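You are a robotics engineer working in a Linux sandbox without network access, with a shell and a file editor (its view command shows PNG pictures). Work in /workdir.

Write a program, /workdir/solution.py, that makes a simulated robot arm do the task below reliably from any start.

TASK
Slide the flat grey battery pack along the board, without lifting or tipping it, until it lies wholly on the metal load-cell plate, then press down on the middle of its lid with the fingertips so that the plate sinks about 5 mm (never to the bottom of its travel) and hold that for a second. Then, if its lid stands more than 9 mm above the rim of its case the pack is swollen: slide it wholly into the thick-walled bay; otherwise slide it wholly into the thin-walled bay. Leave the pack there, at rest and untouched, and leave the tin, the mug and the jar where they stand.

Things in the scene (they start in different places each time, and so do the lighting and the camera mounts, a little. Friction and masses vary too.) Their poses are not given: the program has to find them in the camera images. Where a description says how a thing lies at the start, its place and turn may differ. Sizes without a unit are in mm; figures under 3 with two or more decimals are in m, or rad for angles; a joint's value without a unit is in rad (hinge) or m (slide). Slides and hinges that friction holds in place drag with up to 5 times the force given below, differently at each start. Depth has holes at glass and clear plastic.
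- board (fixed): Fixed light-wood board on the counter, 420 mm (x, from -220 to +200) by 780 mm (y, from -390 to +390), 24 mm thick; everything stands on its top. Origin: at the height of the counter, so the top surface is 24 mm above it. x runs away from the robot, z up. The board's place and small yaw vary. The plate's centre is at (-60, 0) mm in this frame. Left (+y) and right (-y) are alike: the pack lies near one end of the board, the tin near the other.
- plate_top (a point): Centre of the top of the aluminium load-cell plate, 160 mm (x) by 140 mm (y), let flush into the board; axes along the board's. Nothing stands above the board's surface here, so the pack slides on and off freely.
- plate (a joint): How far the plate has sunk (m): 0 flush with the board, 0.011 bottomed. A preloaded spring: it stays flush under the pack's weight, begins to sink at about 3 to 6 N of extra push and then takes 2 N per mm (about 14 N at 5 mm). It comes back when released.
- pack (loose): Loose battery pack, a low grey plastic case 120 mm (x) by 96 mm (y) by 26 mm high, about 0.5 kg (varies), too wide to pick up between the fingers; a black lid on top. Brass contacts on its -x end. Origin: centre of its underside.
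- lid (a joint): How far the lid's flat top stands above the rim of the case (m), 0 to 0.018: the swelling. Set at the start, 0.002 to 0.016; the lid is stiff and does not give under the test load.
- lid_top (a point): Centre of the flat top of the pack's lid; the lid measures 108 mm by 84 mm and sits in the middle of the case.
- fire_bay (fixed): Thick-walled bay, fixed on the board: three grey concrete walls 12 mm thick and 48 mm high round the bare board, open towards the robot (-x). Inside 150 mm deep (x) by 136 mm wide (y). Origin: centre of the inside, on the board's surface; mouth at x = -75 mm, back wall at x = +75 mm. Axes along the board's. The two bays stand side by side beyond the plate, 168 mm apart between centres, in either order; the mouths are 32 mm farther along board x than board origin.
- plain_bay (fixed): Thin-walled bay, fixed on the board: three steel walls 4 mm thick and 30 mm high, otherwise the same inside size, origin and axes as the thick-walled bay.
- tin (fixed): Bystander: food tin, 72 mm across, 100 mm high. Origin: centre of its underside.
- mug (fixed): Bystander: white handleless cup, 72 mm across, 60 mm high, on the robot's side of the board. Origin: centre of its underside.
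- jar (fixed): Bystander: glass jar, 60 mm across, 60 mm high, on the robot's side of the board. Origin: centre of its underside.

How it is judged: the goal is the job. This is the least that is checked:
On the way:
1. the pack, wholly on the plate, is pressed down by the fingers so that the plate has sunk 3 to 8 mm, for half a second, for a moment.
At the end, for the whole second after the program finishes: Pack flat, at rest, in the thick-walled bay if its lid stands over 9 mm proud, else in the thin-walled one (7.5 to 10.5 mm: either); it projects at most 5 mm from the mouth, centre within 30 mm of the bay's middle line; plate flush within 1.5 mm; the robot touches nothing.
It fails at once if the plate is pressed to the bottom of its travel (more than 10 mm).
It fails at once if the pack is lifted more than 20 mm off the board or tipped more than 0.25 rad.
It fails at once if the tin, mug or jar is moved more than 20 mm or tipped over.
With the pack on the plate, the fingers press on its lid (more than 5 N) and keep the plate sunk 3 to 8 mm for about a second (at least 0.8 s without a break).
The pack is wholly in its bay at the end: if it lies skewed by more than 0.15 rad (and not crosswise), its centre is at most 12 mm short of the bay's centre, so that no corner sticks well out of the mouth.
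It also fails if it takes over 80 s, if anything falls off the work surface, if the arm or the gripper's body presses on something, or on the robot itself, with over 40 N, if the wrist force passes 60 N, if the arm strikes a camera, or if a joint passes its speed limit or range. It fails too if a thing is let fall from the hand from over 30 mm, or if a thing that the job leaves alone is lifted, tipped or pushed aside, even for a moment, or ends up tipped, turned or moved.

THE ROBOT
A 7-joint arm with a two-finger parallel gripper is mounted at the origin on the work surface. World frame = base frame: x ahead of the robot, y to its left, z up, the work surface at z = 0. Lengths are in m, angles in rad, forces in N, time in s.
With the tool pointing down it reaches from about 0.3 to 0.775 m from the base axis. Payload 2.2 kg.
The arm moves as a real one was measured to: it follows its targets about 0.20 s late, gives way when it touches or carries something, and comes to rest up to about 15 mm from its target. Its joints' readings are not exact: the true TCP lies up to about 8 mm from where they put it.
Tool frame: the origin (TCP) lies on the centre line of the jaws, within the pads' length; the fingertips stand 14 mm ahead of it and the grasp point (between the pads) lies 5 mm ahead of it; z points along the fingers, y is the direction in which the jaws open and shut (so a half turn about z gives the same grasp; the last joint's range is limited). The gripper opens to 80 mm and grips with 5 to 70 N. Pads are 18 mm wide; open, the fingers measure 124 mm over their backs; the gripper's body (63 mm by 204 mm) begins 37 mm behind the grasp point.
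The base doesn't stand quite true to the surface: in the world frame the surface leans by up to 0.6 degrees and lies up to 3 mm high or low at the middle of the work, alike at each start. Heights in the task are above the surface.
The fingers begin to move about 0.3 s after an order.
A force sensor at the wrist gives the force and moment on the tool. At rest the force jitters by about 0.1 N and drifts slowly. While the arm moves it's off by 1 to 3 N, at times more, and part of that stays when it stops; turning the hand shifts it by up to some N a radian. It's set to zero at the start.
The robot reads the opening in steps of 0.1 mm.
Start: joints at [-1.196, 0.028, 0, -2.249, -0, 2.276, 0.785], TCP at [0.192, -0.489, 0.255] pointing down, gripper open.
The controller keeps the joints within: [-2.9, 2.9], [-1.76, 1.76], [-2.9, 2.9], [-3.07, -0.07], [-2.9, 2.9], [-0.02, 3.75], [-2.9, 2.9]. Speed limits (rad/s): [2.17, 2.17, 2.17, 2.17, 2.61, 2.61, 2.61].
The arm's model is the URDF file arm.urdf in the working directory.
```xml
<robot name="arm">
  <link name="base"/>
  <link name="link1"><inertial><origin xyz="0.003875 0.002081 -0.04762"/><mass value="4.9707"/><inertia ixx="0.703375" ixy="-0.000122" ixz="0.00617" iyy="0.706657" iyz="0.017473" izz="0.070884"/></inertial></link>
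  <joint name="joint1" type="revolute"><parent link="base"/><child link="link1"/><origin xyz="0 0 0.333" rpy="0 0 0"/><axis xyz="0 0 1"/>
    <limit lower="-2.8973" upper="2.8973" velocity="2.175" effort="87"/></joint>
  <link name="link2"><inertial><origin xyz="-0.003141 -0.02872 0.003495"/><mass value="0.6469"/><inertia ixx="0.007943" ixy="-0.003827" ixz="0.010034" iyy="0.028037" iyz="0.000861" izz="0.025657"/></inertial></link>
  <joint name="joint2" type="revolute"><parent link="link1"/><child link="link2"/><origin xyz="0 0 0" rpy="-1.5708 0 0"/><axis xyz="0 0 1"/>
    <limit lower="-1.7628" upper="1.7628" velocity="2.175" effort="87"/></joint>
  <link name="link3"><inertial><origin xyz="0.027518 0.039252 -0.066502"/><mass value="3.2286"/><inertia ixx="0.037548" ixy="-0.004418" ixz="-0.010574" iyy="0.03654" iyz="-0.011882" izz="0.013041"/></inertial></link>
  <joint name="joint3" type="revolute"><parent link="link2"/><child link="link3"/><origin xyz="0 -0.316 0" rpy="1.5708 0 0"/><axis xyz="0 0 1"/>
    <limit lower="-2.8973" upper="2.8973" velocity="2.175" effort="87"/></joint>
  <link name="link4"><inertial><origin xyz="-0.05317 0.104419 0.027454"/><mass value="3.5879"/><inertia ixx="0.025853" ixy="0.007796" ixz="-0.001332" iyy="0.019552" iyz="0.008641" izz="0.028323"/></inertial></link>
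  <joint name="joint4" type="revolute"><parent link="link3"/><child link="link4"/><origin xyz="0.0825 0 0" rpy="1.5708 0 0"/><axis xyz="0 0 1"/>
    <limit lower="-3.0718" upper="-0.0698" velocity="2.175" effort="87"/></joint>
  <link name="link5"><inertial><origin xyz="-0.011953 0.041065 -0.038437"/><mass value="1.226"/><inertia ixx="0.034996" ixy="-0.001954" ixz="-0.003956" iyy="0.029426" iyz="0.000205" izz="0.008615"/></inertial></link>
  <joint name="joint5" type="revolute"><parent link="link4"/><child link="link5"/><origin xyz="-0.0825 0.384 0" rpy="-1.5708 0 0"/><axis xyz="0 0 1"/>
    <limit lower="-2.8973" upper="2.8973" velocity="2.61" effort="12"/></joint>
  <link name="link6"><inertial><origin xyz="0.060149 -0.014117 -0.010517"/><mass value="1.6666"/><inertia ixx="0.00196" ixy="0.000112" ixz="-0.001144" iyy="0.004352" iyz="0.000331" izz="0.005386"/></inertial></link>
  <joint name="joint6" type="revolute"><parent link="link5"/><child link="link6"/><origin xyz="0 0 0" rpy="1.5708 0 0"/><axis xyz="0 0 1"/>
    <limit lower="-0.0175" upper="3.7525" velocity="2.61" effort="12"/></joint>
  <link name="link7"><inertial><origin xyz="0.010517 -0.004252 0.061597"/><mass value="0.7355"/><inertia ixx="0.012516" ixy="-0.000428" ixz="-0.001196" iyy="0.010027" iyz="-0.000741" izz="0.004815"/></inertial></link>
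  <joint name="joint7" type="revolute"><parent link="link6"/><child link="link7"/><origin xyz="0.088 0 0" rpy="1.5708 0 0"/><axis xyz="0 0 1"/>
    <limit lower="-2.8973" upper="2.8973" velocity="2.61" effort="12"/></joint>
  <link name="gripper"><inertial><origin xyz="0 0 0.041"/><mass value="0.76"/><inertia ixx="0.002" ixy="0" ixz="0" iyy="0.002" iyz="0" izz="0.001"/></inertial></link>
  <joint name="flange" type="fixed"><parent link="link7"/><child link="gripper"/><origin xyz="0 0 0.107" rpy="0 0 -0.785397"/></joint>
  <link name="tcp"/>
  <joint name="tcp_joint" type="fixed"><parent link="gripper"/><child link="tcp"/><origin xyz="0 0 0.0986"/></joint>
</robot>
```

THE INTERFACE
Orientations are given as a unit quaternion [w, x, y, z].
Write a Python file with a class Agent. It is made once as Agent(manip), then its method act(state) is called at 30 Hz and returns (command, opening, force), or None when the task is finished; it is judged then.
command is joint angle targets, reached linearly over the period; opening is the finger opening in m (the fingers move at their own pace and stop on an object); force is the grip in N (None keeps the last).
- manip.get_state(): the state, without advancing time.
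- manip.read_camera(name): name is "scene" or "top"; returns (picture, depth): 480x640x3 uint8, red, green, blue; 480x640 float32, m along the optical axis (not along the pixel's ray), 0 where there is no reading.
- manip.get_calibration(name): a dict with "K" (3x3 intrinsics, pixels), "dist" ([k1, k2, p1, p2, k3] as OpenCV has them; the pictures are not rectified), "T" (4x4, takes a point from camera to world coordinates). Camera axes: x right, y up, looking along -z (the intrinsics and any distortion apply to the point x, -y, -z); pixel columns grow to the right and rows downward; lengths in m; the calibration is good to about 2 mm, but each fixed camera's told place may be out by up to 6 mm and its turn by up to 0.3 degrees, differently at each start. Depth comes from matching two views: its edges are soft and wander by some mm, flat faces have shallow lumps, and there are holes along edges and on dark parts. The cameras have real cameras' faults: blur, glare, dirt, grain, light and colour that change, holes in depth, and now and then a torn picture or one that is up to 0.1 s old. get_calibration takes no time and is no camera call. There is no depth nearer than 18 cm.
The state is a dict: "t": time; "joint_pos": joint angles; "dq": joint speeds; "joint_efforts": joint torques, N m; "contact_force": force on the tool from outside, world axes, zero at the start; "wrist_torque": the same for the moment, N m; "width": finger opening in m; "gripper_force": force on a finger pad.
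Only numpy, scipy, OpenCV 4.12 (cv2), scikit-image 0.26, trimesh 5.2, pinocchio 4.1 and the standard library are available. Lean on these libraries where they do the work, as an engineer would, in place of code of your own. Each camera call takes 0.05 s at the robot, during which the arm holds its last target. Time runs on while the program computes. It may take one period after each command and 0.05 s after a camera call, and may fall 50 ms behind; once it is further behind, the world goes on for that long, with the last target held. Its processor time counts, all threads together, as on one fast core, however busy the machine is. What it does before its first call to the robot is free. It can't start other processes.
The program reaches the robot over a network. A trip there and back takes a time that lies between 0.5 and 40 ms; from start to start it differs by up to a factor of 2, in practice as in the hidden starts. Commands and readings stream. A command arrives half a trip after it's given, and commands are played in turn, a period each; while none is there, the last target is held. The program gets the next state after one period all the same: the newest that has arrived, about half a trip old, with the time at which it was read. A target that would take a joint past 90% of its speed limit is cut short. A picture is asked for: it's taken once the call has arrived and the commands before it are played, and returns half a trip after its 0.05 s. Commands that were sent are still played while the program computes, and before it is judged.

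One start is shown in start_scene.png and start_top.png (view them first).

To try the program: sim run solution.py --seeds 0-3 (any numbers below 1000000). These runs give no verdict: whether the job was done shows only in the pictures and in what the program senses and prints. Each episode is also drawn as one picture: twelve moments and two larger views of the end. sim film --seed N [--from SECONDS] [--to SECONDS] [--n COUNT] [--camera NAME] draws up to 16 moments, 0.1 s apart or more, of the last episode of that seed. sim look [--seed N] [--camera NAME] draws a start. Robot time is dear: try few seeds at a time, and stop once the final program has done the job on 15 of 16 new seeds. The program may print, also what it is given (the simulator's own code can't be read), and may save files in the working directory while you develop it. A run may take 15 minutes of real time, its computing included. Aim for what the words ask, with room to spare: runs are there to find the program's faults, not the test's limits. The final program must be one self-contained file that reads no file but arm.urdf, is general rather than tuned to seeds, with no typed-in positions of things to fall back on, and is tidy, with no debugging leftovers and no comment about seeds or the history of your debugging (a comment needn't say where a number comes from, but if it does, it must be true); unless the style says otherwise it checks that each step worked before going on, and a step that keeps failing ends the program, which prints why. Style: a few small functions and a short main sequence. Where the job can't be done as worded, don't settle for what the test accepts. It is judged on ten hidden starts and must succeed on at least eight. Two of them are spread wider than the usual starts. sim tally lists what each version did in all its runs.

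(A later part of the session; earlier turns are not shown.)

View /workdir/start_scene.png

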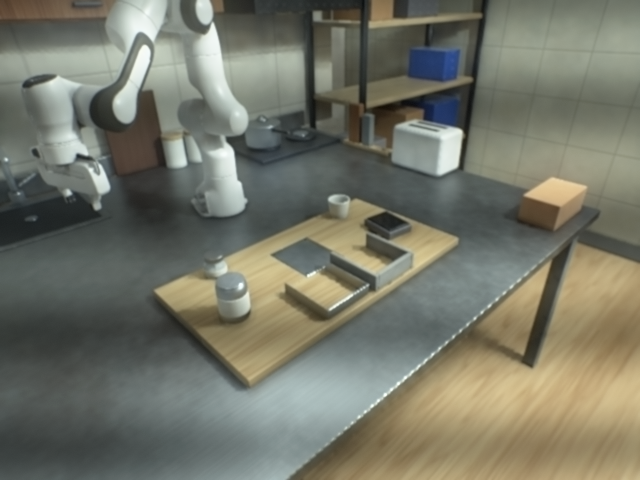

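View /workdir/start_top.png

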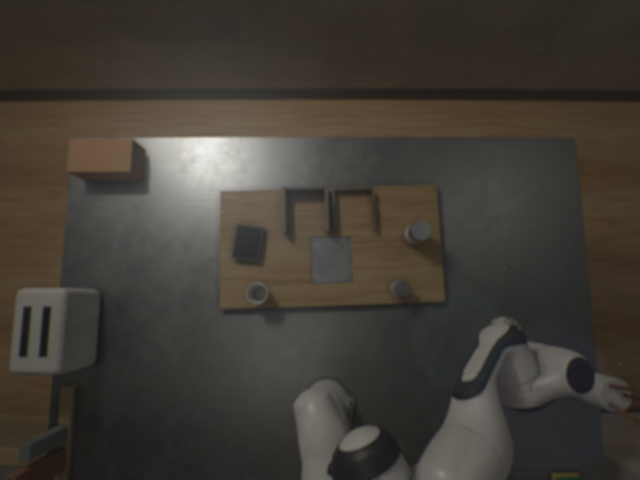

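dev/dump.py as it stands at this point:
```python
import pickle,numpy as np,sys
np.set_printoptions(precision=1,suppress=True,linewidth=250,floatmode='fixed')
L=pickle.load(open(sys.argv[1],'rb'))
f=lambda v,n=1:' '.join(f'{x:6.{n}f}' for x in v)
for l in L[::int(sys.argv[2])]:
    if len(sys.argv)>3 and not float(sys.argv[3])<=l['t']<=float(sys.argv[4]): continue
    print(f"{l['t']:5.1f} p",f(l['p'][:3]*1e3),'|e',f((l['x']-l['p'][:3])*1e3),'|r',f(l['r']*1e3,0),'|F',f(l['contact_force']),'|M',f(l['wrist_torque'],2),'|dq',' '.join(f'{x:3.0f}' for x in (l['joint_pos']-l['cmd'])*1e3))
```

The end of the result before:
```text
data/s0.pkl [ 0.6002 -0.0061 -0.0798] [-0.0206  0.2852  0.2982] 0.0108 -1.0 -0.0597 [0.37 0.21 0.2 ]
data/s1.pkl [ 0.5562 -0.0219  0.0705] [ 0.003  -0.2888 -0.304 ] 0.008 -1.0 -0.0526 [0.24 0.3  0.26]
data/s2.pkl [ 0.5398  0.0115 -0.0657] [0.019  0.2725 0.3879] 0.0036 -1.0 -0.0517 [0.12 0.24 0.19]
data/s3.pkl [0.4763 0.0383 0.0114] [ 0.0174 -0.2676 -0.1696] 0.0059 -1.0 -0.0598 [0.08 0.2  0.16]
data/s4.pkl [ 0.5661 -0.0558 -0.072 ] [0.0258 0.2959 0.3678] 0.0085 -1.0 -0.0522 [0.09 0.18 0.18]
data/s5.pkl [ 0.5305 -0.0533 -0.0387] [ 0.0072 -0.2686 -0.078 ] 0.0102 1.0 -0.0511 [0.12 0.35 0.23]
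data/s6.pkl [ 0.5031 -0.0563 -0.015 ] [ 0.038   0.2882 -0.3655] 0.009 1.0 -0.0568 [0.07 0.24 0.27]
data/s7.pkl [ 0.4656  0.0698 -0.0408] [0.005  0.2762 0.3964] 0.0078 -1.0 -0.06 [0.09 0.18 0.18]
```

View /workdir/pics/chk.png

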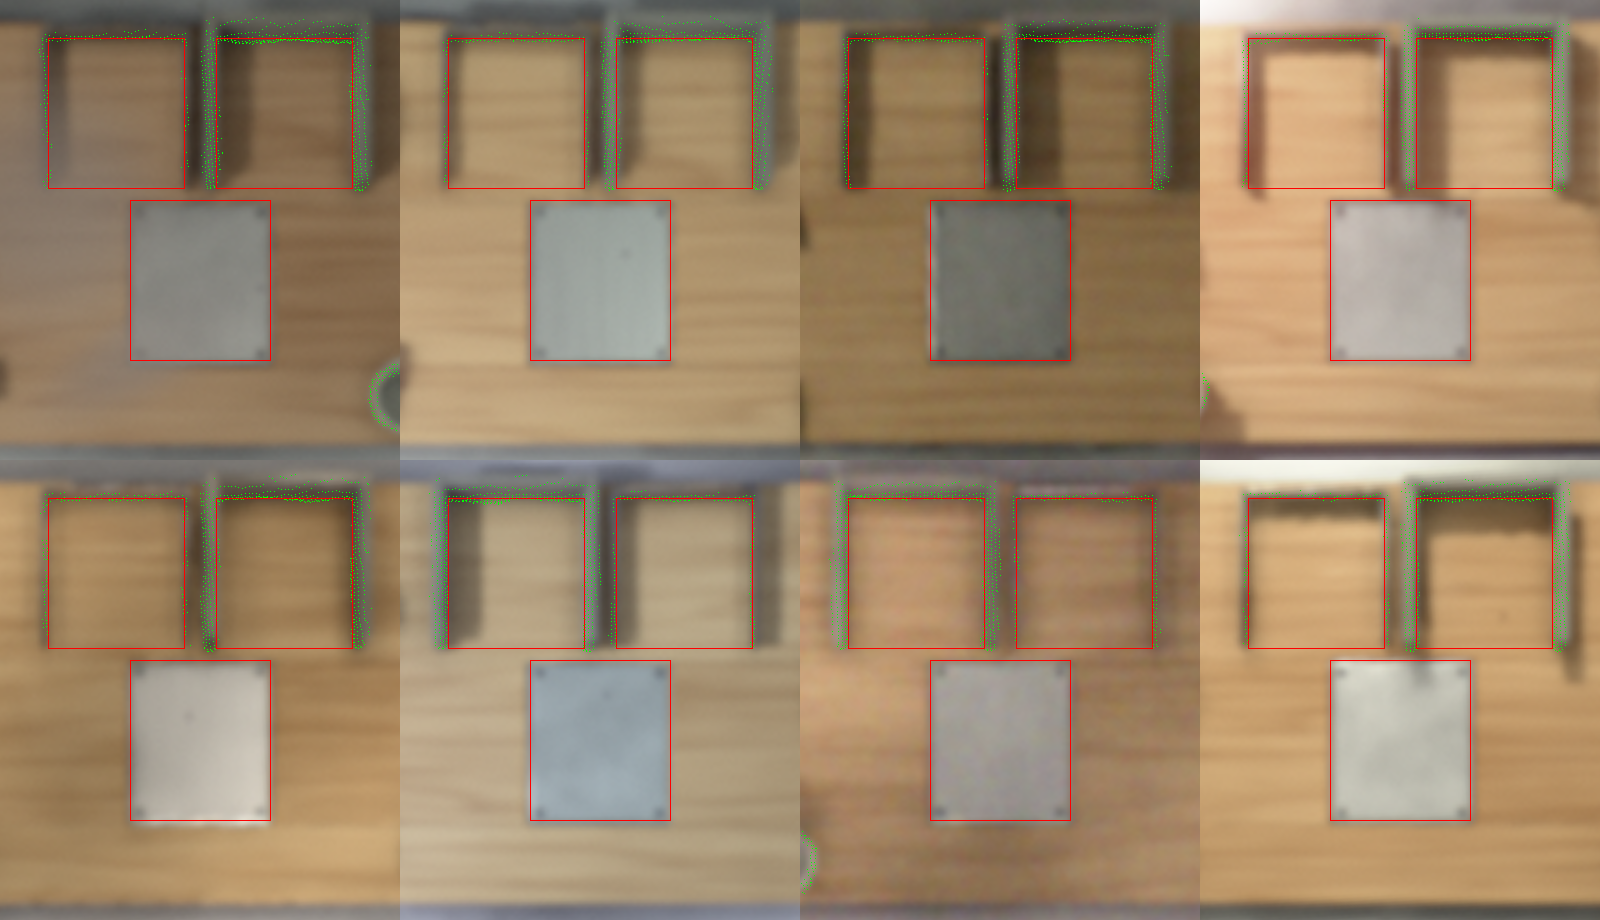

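```bash
cd /workdir; cat > dev/tail.py <<'E'

import pickle
_A=Agent
class Agent(_A):
    def act(s,st):
        if not hasattr(s,'log'): s.log=[]
        r=_A.act(s,st); a=s.arm
        if a: s.log.append(dict(t=st['t'],tg=a.target.copy(),ref=a.trail[0].copy(),pose=a.pose.copy(),F=a.force.copy(),m=a.tip_moment@a.tip.rotation,load=a.load,off=a.offset.copy(),e=a.error(a.trail[0],a.tip),q=st['joint_pos'],w=st['width']))
        if r is None or st['t']>79.5:
            fn='data/log_%d.pkl'%int(s.manip.get_calibration('top')['T'][0,3]*1e7); pickle.dump(s.log,open(fn,'wb')); print(fn)
        return r
E
cat > dev/dump.py <<'E'
import pickle,numpy as np,sys
L=pickle.load(open(sys.argv[1],'rb'))
f=lambda v,n=1:' '.join(f'{x:6.{n}f}' for x in v)
for l in L[::int(sys.argv[2])]:
    if len(sys.argv)>3 and not float(sys.argv[3])<=l['t']<=float(sys.argv[4]): continue
    if len(sys.argv)==3 and l['pose'][2]>.07: continue
    print(f"{l['t']:5.2f}",f(l['pose']*1e3),'|e',f(l['e']*1e3,0),'|F',f(l['F']),'|cop',f([l['m'][0]/max(l['F'][2],3)*1e3],0),'| %.2f'%l['m'][2],l['load'] and round(l['load'],1))
E
cat solution.py dev/tail.py > dev/logged.py; sim run dev/logged.py --seeds 4; python dev/dump.py data/log_3212871.pkl 6
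```

```text
seed 4: ran (49.42 s, 0.93 s of it while the program computed)
  peaks (forces smoothed over 0.04 s; joint_speed as a share of its limit): {'wrist_N': 20.44, 'joint_speed': 0.42}
  printed:
      0.0 s: pack seen at [0.026 0.296 0.37 ], its lid about 8.6 mm proud
     22.4 s: pack seen at [-0.058  0.005 -0.152]
     28.3 s: held the plate 4.6 mm down with 13.1 N
     28.3 s: lid 9.0 mm proud: thick-walled bay
     36.6 s: pack seen at [-0.046 -0.079 -0.018]
     47.7 s: pack seen at [ 0.12  -0.084 -0.073]
     47.7 s: done
    data/log_3212871.pkl
seed 4 drawn, picture: /workdir/pics/film_10_4.png
1 run
 4.42  -60.4    0.8   20.7   20.9 |e      0     -1      4      1    -10    -21 |F    5.2    1.4   -1.3 |cop    334 | -0.05 None
 4.62  -59.8   -0.7    7.7   18.5 |e     -0      1     14      2     -7    -18 |F    1.7    2.6    0.5 |cop    222 | -0.06 None
 4.83  -52.2   -0.9   14.4   18.4 |e     -8      1      8      4      9    -18 |F    5.7    1.8    0.7 |cop    362 | -0.05 None
 5.03  -51.0   -1.0   19.5   15.3 |e     -9      2      2      4     13    -15 |F    5.1    2.3    0.0 |cop    319 | -0.06 None
 5.22  -56.5   -0.8   19.9    8.4 |e     -3      1      2      3      4     -8 |F    0.2   -0.3   -0.3 |cop     24 | 0.01 None
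 5.42  -59.5   -0.7   19.6    5.4 |e     -0      1      0      3     -0     -5 |F   -0.3   -0.2   -0.0 |cop    -11 | 0.00 None
 5.62  -59.8   -0.7   19.4    3.6 |e     -0      1     -2      3     -1     -4 |F    0.1   -0.2    0.1 |cop     10 | -0.01 None
 5.83  -61.2   -0.7   18.6    0.4 |e      1      1     -3      1     -3     -0 |F   -0.0   -0.4    0.0 |cop     -1 | -0.00 None
 6.03  -62.5   -0.6   17.3   -1.0 |e      3      0     -5      0     -6      1 |F    0.1   -0.4    0.2 |cop     -2 | -0.00 None
 6.22  -63.6   -0.6   13.3   -1.7 |e      4      0     -3     -0     -8      2 |F    0.3   -0.1    0.2 |cop     23 | -0.01 None
 6.42  -63.6   -0.6    8.7   -1.9 |e      4      0     -1      0     -4      2 |F   -0.3   -0.5   -0.4 |cop    -14 | 0.01 None
 6.62  -62.4   -0.6    6.5   -1.9 |e      2      0     -1      0     -2      2 |F   -0.2   -0.3    0.2 |cop     -9 | -0.01 None
 6.83  -61.8   -0.6    6.2   -2.1 |e     -0     -0     -0      0     -2      0 |F   -4.6   -0.0    5.7 |cop    -10 | -0.01 None
 7.03  -61.9   -0.6    6.2   -2.1 |e      0     -0      1      0     -2      0 |F   -2.7   -0.3    3.5 |cop    -14 | -0.01 None
 7.22  -59.7   -0.7   11.2   -2.1 |e     -2      0     17      1      4      0 |F   -0.5   -0.7   -1.5 |cop    -34 | -0.02 None
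 7.42  -54.4   -0.9   51.0   -2.1 |e     -7      1     27      1      1      0 |F    0.2    0.3   -0.9 |cop     20 | 0.01 None
 9.62   26.4  300.9   48.8  371.1 |e     -1     -5      4      8    -21     -1 |F    0.2    0.9   -0.7 |cop     15 | -0.00 None
 9.82   33.2  296.9   44.9  361.7 |e     -7     -1      6      2     -4      8 |F   -0.2   -0.1    0.2 |cop    -25 | 0.01 None
10.03   33.3  296.5   44.9  361.0 |e     -8     -0      6      2     -3      9 |F   -0.4    0.4    0.1 |cop    -28 | 0.01 None
10.22   30.9  296.7   46.6  362.8 |e     -5     -1      4      1     -2      7 |F   -0.2    1.0    0.2 |cop      3 | 0.00 None
10.43   27.4  296.6   50.1  365.4 |e     -2     -1      1      1     -1      5 |F   -0.2   -0.0   -0.1 |cop     -8 | -0.00 None
10.62   25.7  295.8   49.9  368.0 |e      0     -0     -2      1     -0      2 |F   -0.2   -0.3    0.1 |cop    -16 | -0.01 None
10.82   24.2  295.2   47.9  369.3 |e      2      0     -2      1     -1      1 |F   -0.1   -0.3   -0.3 |cop    -10 | 0.00 None
11.03   23.9  295.0   47.2  369.8 |e      2      1     -4      1     -0      0 |F   -0.1    0.1    0.2 |cop     -8 | 0.00 None
11.22   23.7  294.9   44.6  370.1 |e      2      1     -3      0      0     -0 |F   -0.3   -0.1    0.5 |cop    -16 | 0.01 None
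11.43   23.8  295.0   42.7  370.3 |e      2      1     -4      0      1     -0 |F   -2.6   -1.1    4.7 |cop    -45 | 0.01 13.0
11.62   23.7  294.9   42.6  370.3 |e      2      1     -5      0      1     -0 |F   -3.2   -1.3    7.2 |cop    -40 | 0.02 13.0
11.82   23.7  294.9   42.4  370.3 |e      2      1     -4      0      1     -0 |F   -3.9   -1.5   10.1 |cop    -41 | 0.00 13.0
12.03   23.7  294.9   42.4  370.3 |e      2      1     -4      0      1     -0 |F   -4.5   -1.8   11.4 |cop    -40 | 0.02 13.0
12.22   23.7  294.9   42.3  370.3 |e      2      1     -4      0      1     -0 |F   -5.9   -2.3   12.5 |cop    -39 | 0.02 13.0
12.43   24.6  295.3   42.3  370.3 |e      1      0     -4     -0      2     -0 |F   -5.4   -2.1   12.1 |cop    -42 | 0.01 13.0
12.62   26.2  296.1   42.2  370.3 |e     -1     -0     -4     -1      5     -1 |F   -5.4   -2.0   12.7 |cop    -37 | 0.00 13.0
12.82   26.9  296.4   42.0  370.3 |e     -4     -0     -4     -3      9    -15 |F   -5.4   -2.1   12.6 |cop    -36 | 0.01 13.0
13.03   27.1  297.3   41.6  348.9 |e    -12     -1     -4     -7     19    -31 |F   -1.3   -2.5   16.1 |cop      3 | -0.25 13.0
13.22   25.8  296.8   42.2  295.1 |e    -20      0     -4    -14     40    -18 |F    5.8   -1.9   13.1 |cop     51 | -0.13 13.0
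13.43   14.5  298.8   42.3  242.1 |e    -17     -2     -4    -17     44     -6 |F    6.5   -1.4   13.9 |cop     60 | -0.09 13.0
13.62   -2.2  300.3   42.0  197.5 |e     -9     -4     -4    -15     39     -3 |F    5.6   -0.2   12.9 |cop     47 | -0.05 13.0
13.82  -18.0  298.5   41.7  156.5 |e     -2     -3     -4    -10     34     -3 |F    5.8   -0.8   13.0 |cop     53 | -0.04 13.0
14.03  -28.6  296.1   41.4  116.5 |e     -0     -0     -3     -5     29     -5 |F    5.0   -0.4   13.2 |cop     38 | -0.05 13.0
14.22  -36.0  294.8   41.2   75.8 |e     -1      1     -3     -2     24     -5 |F    5.8   -1.4   13.3 |cop     39 | -0.07 13.0
14.43  -43.9  294.9   41.2   35.7 |e     -2      1     -3     -1     23     -5 |F    6.2   -2.1   13.8 |cop     31 | -0.06 13.0
14.62  -51.8  294.2   41.1    5.9 |e      0     -3     -3     -1     22     -2 |F    5.3    0.7   13.4 |cop     22 | -0.04 13.0
14.82  -56.9  290.4   41.1   -2.2 |e      4    -11     -3     -0     21      2 |F    3.7    3.2   13.1 |cop     19 | -0.06 13.0
15.03  -58.9  279.5   41.1  -15.0 |e      6    -12     -3      2     18     15 |F    0.6    5.0   13.5 |cop     -4 | -0.04 13.0
15.22  -56.4  259.9   41.1  -12.9 |e      4     -4     -3      5     16     13 |F   -0.5    4.1   13.4 |cop    -17 | -0.07 13.0
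15.43  -53.2  243.9   41.1   -5.7 |e      1      0     -3      5     17      6 |F   -0.2    4.2   13.6 |cop    -14 | -0.04 13.0
15.62  -52.7  235.9   41.1   -0.7 |e      0     -4     -3      4     19      1 |F    0.1    5.0   13.2 |cop     -4 | -0.02 13.0
15.82  -52.5  224.5   41.1    1.3 |e      0     -4     -3      4     19     -1 |F   -0.1    5.2   13.0 |cop      0 | -0.05 13.0
16.02  -51.8  208.4   41.0    0.0 |e     -0     -0     -3      5     19     -0 |F   -0.0    4.0   12.6 |cop     -1 | -0.05 13.0
16.23  -51.8  196.6   41.0    0.9 |e     -0     -0     -3      5     19     -1 |F    0.4    4.8   13.2 |cop      3 | -0.02 13.0
16.43  -52.2  187.1   41.0    2.8 |e     -0     -3     -3      5     19     -3 |F    0.5    5.0   13.5 |cop      9 | -0.05 13.0
16.62  -52.3  173.9   41.0    2.6 |e     -0     -2     -3      5     19     -3 |F    1.5    4.0   13.4 |cop     27 | -0.05 13.0
16.82  -52.1  160.3   41.0    2.1 |e     -0     -0     -3      6     18     -2 |F    0.1    4.7   13.8 |cop     -1 | -0.03 13.0
17.02  -52.2  149.7   41.0    2.9 |e     -0     -1     -3      5     18     -3 |F    1.3    4.9   13.4 |cop     17 | -0.05 13.0
17.23  -52.4  138.5   41.0    1.9 |e     -0     -2     -3      3     18     -2 |F    0.8    4.5   13.3 |cop      7 | -0.04 13.0
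17.43  -52.6  125.3   41.0    0.6 |e     -1     -1     -3      3     18     -1 |F    0.8    4.4   12.8 |cop      2 | -0.04 13.0
17.62  -53.2  113.2   40.9    0.2 |e     -1     -1     -3      3     17     -0 |F    0.9    4.0   13.0 |cop      2 | -0.03 13.0
17.82  -54.1  102.0   40.9    0.3 |e     -0     -2     -3      2     17     -0 |F    0.8    4.0   13.5 |cop     -2 | -0.04 13.0
18.02  -54.9   89.9   40.9    0.0 |e     -0     -2     -3      2     17     -0 |F    0.8    4.3   13.6 |cop     -2 | -0.03 13.0
18.23  -55.6   77.4   40.9   -0.2 |e     -0     -1     -3      2     16      0 |F    1.2    4.0   12.6 |cop      2 | -0.03 13.0
18.43  -56.3   65.6   40.9   -0.1 |e     -0     -1     -3      2     16      0 |F    0.6    4.1   13.5 |cop     -7 | -0.03 13.0
18.62  -56.9   54.1   40.9    0.3 |e     -0     -2     -3      2     16     -0 |F    0.7    4.5   13.1 |cop     -7 | -0.05 13.0
18.82  -57.6   42.1   40.8    0.4 |e     -0     -2     -3      2     16     -0 |F    0.8    4.1   12.1 |cop     -4 | -0.06 13.0
19.02  -58.3   29.8   40.7   -0.1 |e     -0     -1     -3      2     16      0 |F    0.9    4.3   13.2 |cop     -2 | -0.04 13.0
19.23  -61.0   16.2   38.9   -0.6 |e      2      0     -1      2     12      1 |F    0.9    2.3    8.5 |cop    -38 | -0.10 13.0
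19.43  -62.4    4.5   38.1    0.8 |e      3      1     -0      2     11     -1 |F    0.1    2.4    9.6 |cop    -40 | -0.10 13.0
19.62  -62.6    0.6   37.8    1.6 |e      3     -0      0      1     11     -2 |F    1.0    3.2   10.8 |cop    -23 | -0.12 13.0
19.82  -62.6    0.3   37.2    1.6 |e      3     -0      1      1     11     -2 |F    0.1    3.5   11.7 |cop    -31 | -0.11 13.0
20.02  -62.6    0.3   37.0    1.4 |e     -0     -0      0      1     12      0 |F   -0.2    3.8   12.1 |cop    -27 | -0.13 None
20.23  -62.4    0.5   39.9    1.7 |e     -0     -0     -2      1     10     -0 |F   -1.0   -0.2    6.1 |cop     -6 | -0.00 None
20.43  -63.0    0.5   42.4    1.7 |e      0     -0     10     -1     -1     -0 |F    0.6   -1.4   -0.9 |cop     62 | -0.01 None
20.62  -60.0    0.4   65.5    1.7 |e     -3      0     27     -1    -10     -0 |F    0.4   -1.3   -0.7 |cop     35 | -0.01 None
24.27  -58.3    9.7   64.6 -157.9 |e     -1     -5     -9     -4    -14      6 |F    0.2   -0.9   -0.2 |cop     15 | -0.01 None
24.48  -57.0    7.5   38.5 -162.6 |e     -2     -3     12     -3    -12     11 |F   -2.8    0.4    6.8 |cop     19 | -0.03 None
24.68  -53.3    5.7   45.2 -165.3 |e     -5     -1      5     -1      1     13 |F    0.3   -0.9   -0.2 |cop     46 | 0.01 None
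24.88  -51.9    4.5   47.9 -167.2 |e     -6      1      3      0      6     15 |F    0.2   -1.4    0.1 |cop     43 | 0.01 None
25.07  -54.0    4.5   47.3 -161.1 |e     -4      1      3     -0      3      9 |F    0.3   -0.2   -0.1 |cop     23 | -0.01 None
25.27  -56.7    4.5   48.2 -156.3 |e     -2      0      1     -0      2      4 |F   -0.2    0.5   -0.0 |cop    -11 | -0.01 None
25.48  -58.1    4.6   48.3 -154.6 |e     -0      0     -2     -0      0      3 |F   -0.2    0.1   -0.1 |cop    -10 | 0.00 None
25.68  -59.8    4.6   47.2 -153.7 |e      1      0     -3     -1     -3      2 |F    0.2    0.2   -0.2 |cop     12 | -0.00 None
25.88  -60.7    4.6   46.5 -153.2 |e      2     -0     -4     -1     -5      1 |F    0.1    0.2    0.3 |cop     -2 | -0.00 None
26.07  -61.2    4.6   43.0 -153.0 |e      3     -0     -3     -1     -5      1 |F   -0.0    0.4   -0.1 |cop     -5 | 0.01 None
26.27  -61.0    4.6   40.5 -152.8 |e      3     -0     -3     -1     -3      1 |F   -2.8    0.6    5.3 |cop     -7 | -0.00 11.4
26.48  -61.0    4.6   40.5 -152.8 |e      3     -0     -4     -1     -3      1 |F   -2.4    0.7    5.6 |cop    -11 | -0.02 11.6
26.68  -61.1    4.6   39.3 -152.7 |e      3     -0     -3     -1     -2      1 |F   -2.2    0.8    7.9 |cop     -1 | 0.00 12.3
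26.88  -61.1    4.6   38.3 -152.3 |e      3     -0     -2     -1     -2      0 |F   -3.4    1.3   10.1 |cop    -15 | -0.01 12.9
27.07  -61.0    4.6   37.5 -151.9 |e      3     -0     -1     -0     -4     -0 |F   -4.6    1.4   11.4 |cop    -15 | -0.00 13.1
27.27  -61.0    4.6   36.9 -151.8 |e      3     -0     -1     -0     -4     -0 |F   -5.3    1.3   12.6 |cop    -11 | -0.00 13.6
27.48  -59.8    4.6   36.9 -151.7 |e      1      0     -1     -0     -3     -0 |F   -4.8    0.6   12.5 |cop     -9 | -0.00 13.4
27.68  -58.7    4.6   36.6 -151.7 |e      0      0     -0     -0     -2     -0 |F   -5.1    0.7   13.2 |cop    -10 | 0.00 13.7
27.88  -58.6    4.6   36.4 -151.6 |e      0      0     -0     -0     -1     -0 |F   -5.1    0.7   13.4 |cop    -10 | -0.00 13.7
28.07  -58.4    4.6   36.4 -151.6 |e      0      0     -0     -0     -1     -0 |F   -5.2    0.6   13.4 |cop    -11 | 0.00 13.6
28.27  -58.4    4.6   36.3 -151.6 |e     -0      0      0     -0     -1     -0 |F   -5.2    0.6   13.7 |cop     -9 | 0.00 13.8
28.48  -58.1    4.6   36.8 -151.6 |e     -0      0     -1      0      1      0 |F   -4.9    0.8   10.9 |cop    -15 | 0.01 None
28.68  -56.1    4.5   40.9 -151.6 |e     -2      0     -0      1      8     -0 |F   -2.1    0.2    4.5 |cop     -8 | -0.00 None
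28.88  -57.5    4.5   48.0 -151.6 |e     -1      0     24     -0     -3     -0 |F    0.0    0.6   -1.5 |cop      3 | -0.01 None
30.27  -63.4   93.9   66.6   19.9 |e      4    -11     -9     -1     -2    -20 |F   -0.8    2.3   -0.2 |cop    -56 | -0.01 None
30.48  -59.3   81.6   40.6   -3.6 |e      1      2     12      1     -9      4 |F    0.3    0.4   -1.8 |cop     26 | -0.00 None
30.68  -51.7   80.4   44.6   -7.7 |e     -6      4      8      0      4      8 |F    0.3    0.6    0.2 |cop      7 | 0.00 None
30.88  -49.6   85.1   51.3    0.5 |e     -9     -1      1     -0     15     -1 |F    0.1    0.6    0.5 |cop      9 | -0.00 None
31.07  -54.9   85.2   50.8    2.0 |e     -4     -1      1      0      6     -2 |F    0.1    0.5   -0.0 |cop     17 | -0.01 None
31.27  -60.0   84.5   47.6    2.0 |e      2     -1     -4      1     -4     -2 |F   -0.2    0.2    0.2 |cop     -4 | -0.01 None
31.48  -62.0   84.2   42.2    2.0 |e      4     -1    -10      1     -8     -2 |F    0.0    0.6    0.7 |cop      2 | 0.01 None
31.68  -63.3   82.5   26.2   -0.9 |e      5     -3     -3      1     -4      1 |F   -0.9    1.3    1.0 |cop    -71 | -0.01 None
31.88  -62.4   74.2   16.2   -6.9 |e      4     -4      5      1     -6      7 |F   -0.1    0.6   -0.8 |cop      2 | -0.02 None
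32.08  -56.3   60.4   18.5   -4.0 |e     -2     -2      3      1      2      4 |F   -0.4    0.8   -0.5 |cop     -4 | 0.02 None
32.27  -55.3   48.9   18.6   -1.2 |e     -3     -2      3      1      3      1 |F   -0.6    1.1   -0.8 |cop    -15 | 0.03 None
32.48  -54.7   37.7   18.7    1.4 |e     -4     -3      2      1      3     -1 |F    0.0    1.8   -0.9 |cop      1 | 0.00 None
32.67  -55.1   24.8   18.8    2.2 |e     -3     -2      2      1      2     -2 |F    0.4    1.7   -0.9 |cop     27 | -0.03 None
32.88  -57.1   11.6   19.4    1.1 |e     -1     -1      2      1      0     -1 |F   -0.3    1.3   -1.0 |cop    -20 | -0.03 None
33.08  -58.0    0.3   20.9    1.1 |e     -1     -2      0      1      1     -1 |F   -0.5    1.5   -0.9 |cop    -25 | -0.04 None
33.27  -58.4  -11.2   21.2    1.2 |e     -0     -2     -0      1      2     -1 |F    0.2    0.8   -0.7 |cop     28 | -0.05 None
33.48  -59.1  -22.1   21.3   -0.0 |e      1      0     -0      1      2      0 |F   -0.5    1.2   -1.0 |cop    -26 | -0.01 None
33.67  -59.1  -24.4   21.5   -0.4 |e      1      5     -0      1      2      0 |F   -0.0    0.4    0.1 |cop      6 | -0.03 None
33.88  -58.5  -21.6   22.2    4.3 |e      0      5     -1      1      3     -4 |F    0.3    0.3   -0.0 |cop     28 | 0.00 None
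34.08  -58.1  -16.7   22.2   10.8 |e     -0     -2      0     -1      4     -3 |F    0.0    1.0   -0.1 |cop     -3 | -0.02 None
34.27  -58.2  -18.2   22.2    7.9 |e     -0     -0      2     -1      4      0 |F    0.1    0.2    0.0 |cop     14 | -0.01 None
34.48  -58.0  -19.3   30.1    5.8 |e     -0      1     21     -1     -1      2 |F   -1.0    0.2   -2.0 |cop    -53 | -0.02 None
38.68  -46.6  -78.5   42.4  -29.0 |e      1     -1      8     -2    -10     11 |F   -1.6    0.3    0.8 |cop    -87 | -0.00 None
38.88  -41.0  -80.6   45.2  -29.9 |e     -5      2      6      2      2     12 |F   -0.3    0.1   -0.4 |cop    -18 | -0.01 None
39.08  -40.1  -80.8   47.2  -29.7 |e     -6      2      4      3      6     12 |F   -0.0    0.3    0.3 |cop      6 | 0.01 None
39.28  -41.5  -80.5   48.4  -25.7 |e     -5      2      2      3      6      8 |F   -0.1    0.3   -0.5 |cop    -16 | -0.01 None
39.48  -44.7  -80.0   48.9  -21.1 |e     -1      1      0      2      3      3 |F    0.1   -0.1   -0.2 |cop     12 | 0.00 None
39.68  -46.3  -79.7   48.1  -19.4 |e      0      1     -1      1      0      2 |F    0.1    0.1   -0.1 |cop      5 | -0.03 None
39.88  -47.4  -79.5   47.4  -18.6 |e      1      0     -3      1     -2      1 |F   -0.2    0.2   -0.3 |cop    -13 | -0.00 None
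40.08  -48.4  -79.3   46.4  -18.1 |e      2      0     -4      0     -4      0 |F   -0.0    0.3    0.1 |cop    -16 | -0.01 None
40.28  -49.9  -78.9   42.7  -17.8 |e      4     -0     -3     -1     -9     -0 |F   -0.0   -0.2    0.2 |cop     -4 | -0.02 None
40.48  -49.0  -79.0   42.0  -17.3 |e      3     -0     -5      0     -5     -1 |F   -2.7    0.3    4.8 |cop    -41 | -0.01 13.0
40.68  -49.1  -79.0   41.8  -17.3 |e      3     -0     -5     -0     -5     -1 |F   -3.3    0.3    7.9 |cop    -40 | -0.00 13.0
40.88  -49.1  -79.0   41.7  -17.3 |e      3     -0     -5     -0     -5     -1 |F   -4.4    0.4   10.6 |cop    -40 | -0.00 13.0
41.08  -49.0  -79.0   41.7  -17.2 |e      3     -0     -5     -0     -5     -1 |F   -5.4    0.6   11.2 |cop    -44 | -0.00 13.0
41.28  -47.2  -79.1   41.6  -16.8 |e      1     -0     -5      0     -3     -1 |F   -5.0    0.6   11.9 |cop    -36 | -0.01 13.0
41.48  -45.7  -79.2   41.5  -16.5 |e     -0      0     -5      1     -0     -1 |F   -5.4    0.7   12.3 |cop    -39 | -0.02 13.0
41.68  -45.2  -79.2   41.4  -16.4 |e     -1     -0     -5      2      2     -0 |F   -5.5    1.2   12.4 |cop    -41 | -0.02 13.0
41.88  -44.3  -79.4   41.3  -10.3 |e      0     -3     -5      2      5      3 |F   -5.7    0.5   12.2 |cop    -43 | 0.01 13.0
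42.08  -38.3  -80.6   41.2    1.2 |e      3     -4     -4      4     11     -2 |F   -5.3    1.3   10.5 |cop    -43 | -0.00 13.0
42.28  -26.5  -82.9   41.2    4.5 |e      3     -1     -4      6     19     -5 |F   -5.6    0.9   13.7 |cop     25 | -0.03 13.0
42.48  -14.6  -85.1   41.2    4.2 |e      3      1     -4      6     18     -4 |F   -5.6    1.8   12.7 |cop     14 | -0.02 13.0
42.68   -2.2  -87.1   41.3    1.9 |e      3      3     -4      4     17     -2 |F   -5.4    1.1   13.6 |cop     12 | -0.01 13.0
42.88   10.1  -87.4   41.3    3.2 |e      3      3     -5      3     16     -3 |F   -5.4   -0.0   12.9 |cop     10 | -0.01 13.0
43.08   22.4  -86.2   41.4    6.9 |e      3      2     -5      2     16     -7 |F   -5.4    0.3   12.8 |cop      6 | -0.00 13.0
43.28   34.6  -85.0   41.5   10.2 |e      2      1     -5      0     16    -10 |F   -5.8   -0.7   12.4 |cop     -2 | -0.00 13.0
43.48   46.6  -84.3   41.5    7.7 |e      2      0     -5     -0     16     -8 |F   -5.8    0.3   12.8 |cop     -5 | -0.02 13.0
43.68   58.8  -83.9   41.6    2.7 |e      2     -0     -5     -1     16     -3 |F   -5.8    0.3   12.9 |cop     -4 | -0.01 13.0
43.88   70.8  -83.8   41.6    0.9 |e      2     -0     -5     -1     15     -1 |F   -5.5   -0.1   12.1 |cop     -2 | -0.01 13.0
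44.08   82.7  -83.8   41.7   -0.4 |e      2     -0     -5     -1     15      0 |F   -5.7    1.0   12.7 |cop     -9 | -0.00 13.0
44.28   94.9  -83.8   41.8   -0.8 |e      2     -0     -5     -1     15      1 |F   -6.4    0.3   12.6 |cop    -23 | -0.01 13.0
44.48  106.0  -83.7   41.8   -1.0 |e      0     -0     -5     -1     15      1 |F   -6.0    0.7   13.8 |cop     -8 | -0.00 13.0
44.68  112.0  -83.8   41.8   -1.0 |e     -3      0     -5     -1     16      1 |F   -5.7    0.5   14.1 |cop      3 | -0.01 13.0
44.88  112.2  -83.8   41.8   -1.0 |e     -3      0     -5     -1     16      1 |F   -6.0    0.4   13.6 |cop     -6 | -0.00 13.0
45.08  112.3  -83.8   42.0   -1.0 |e     -0      0     -0     -1     16      0 |F   -4.1    0.1   10.6 |cop    -13 | -0.01 None
45.28  110.7  -83.6   42.8   -0.9 |e      1     -0      1     -4      3     -0 |F   -0.1   -0.2    0.1 |cop    -14 | -0.01 None
45.48  112.8  -83.8   50.6   -0.8 |e     -1      0     19     -5     -2     -0 |F    0.1    0.2   -1.5 |cop      8 | -0.01 None
```

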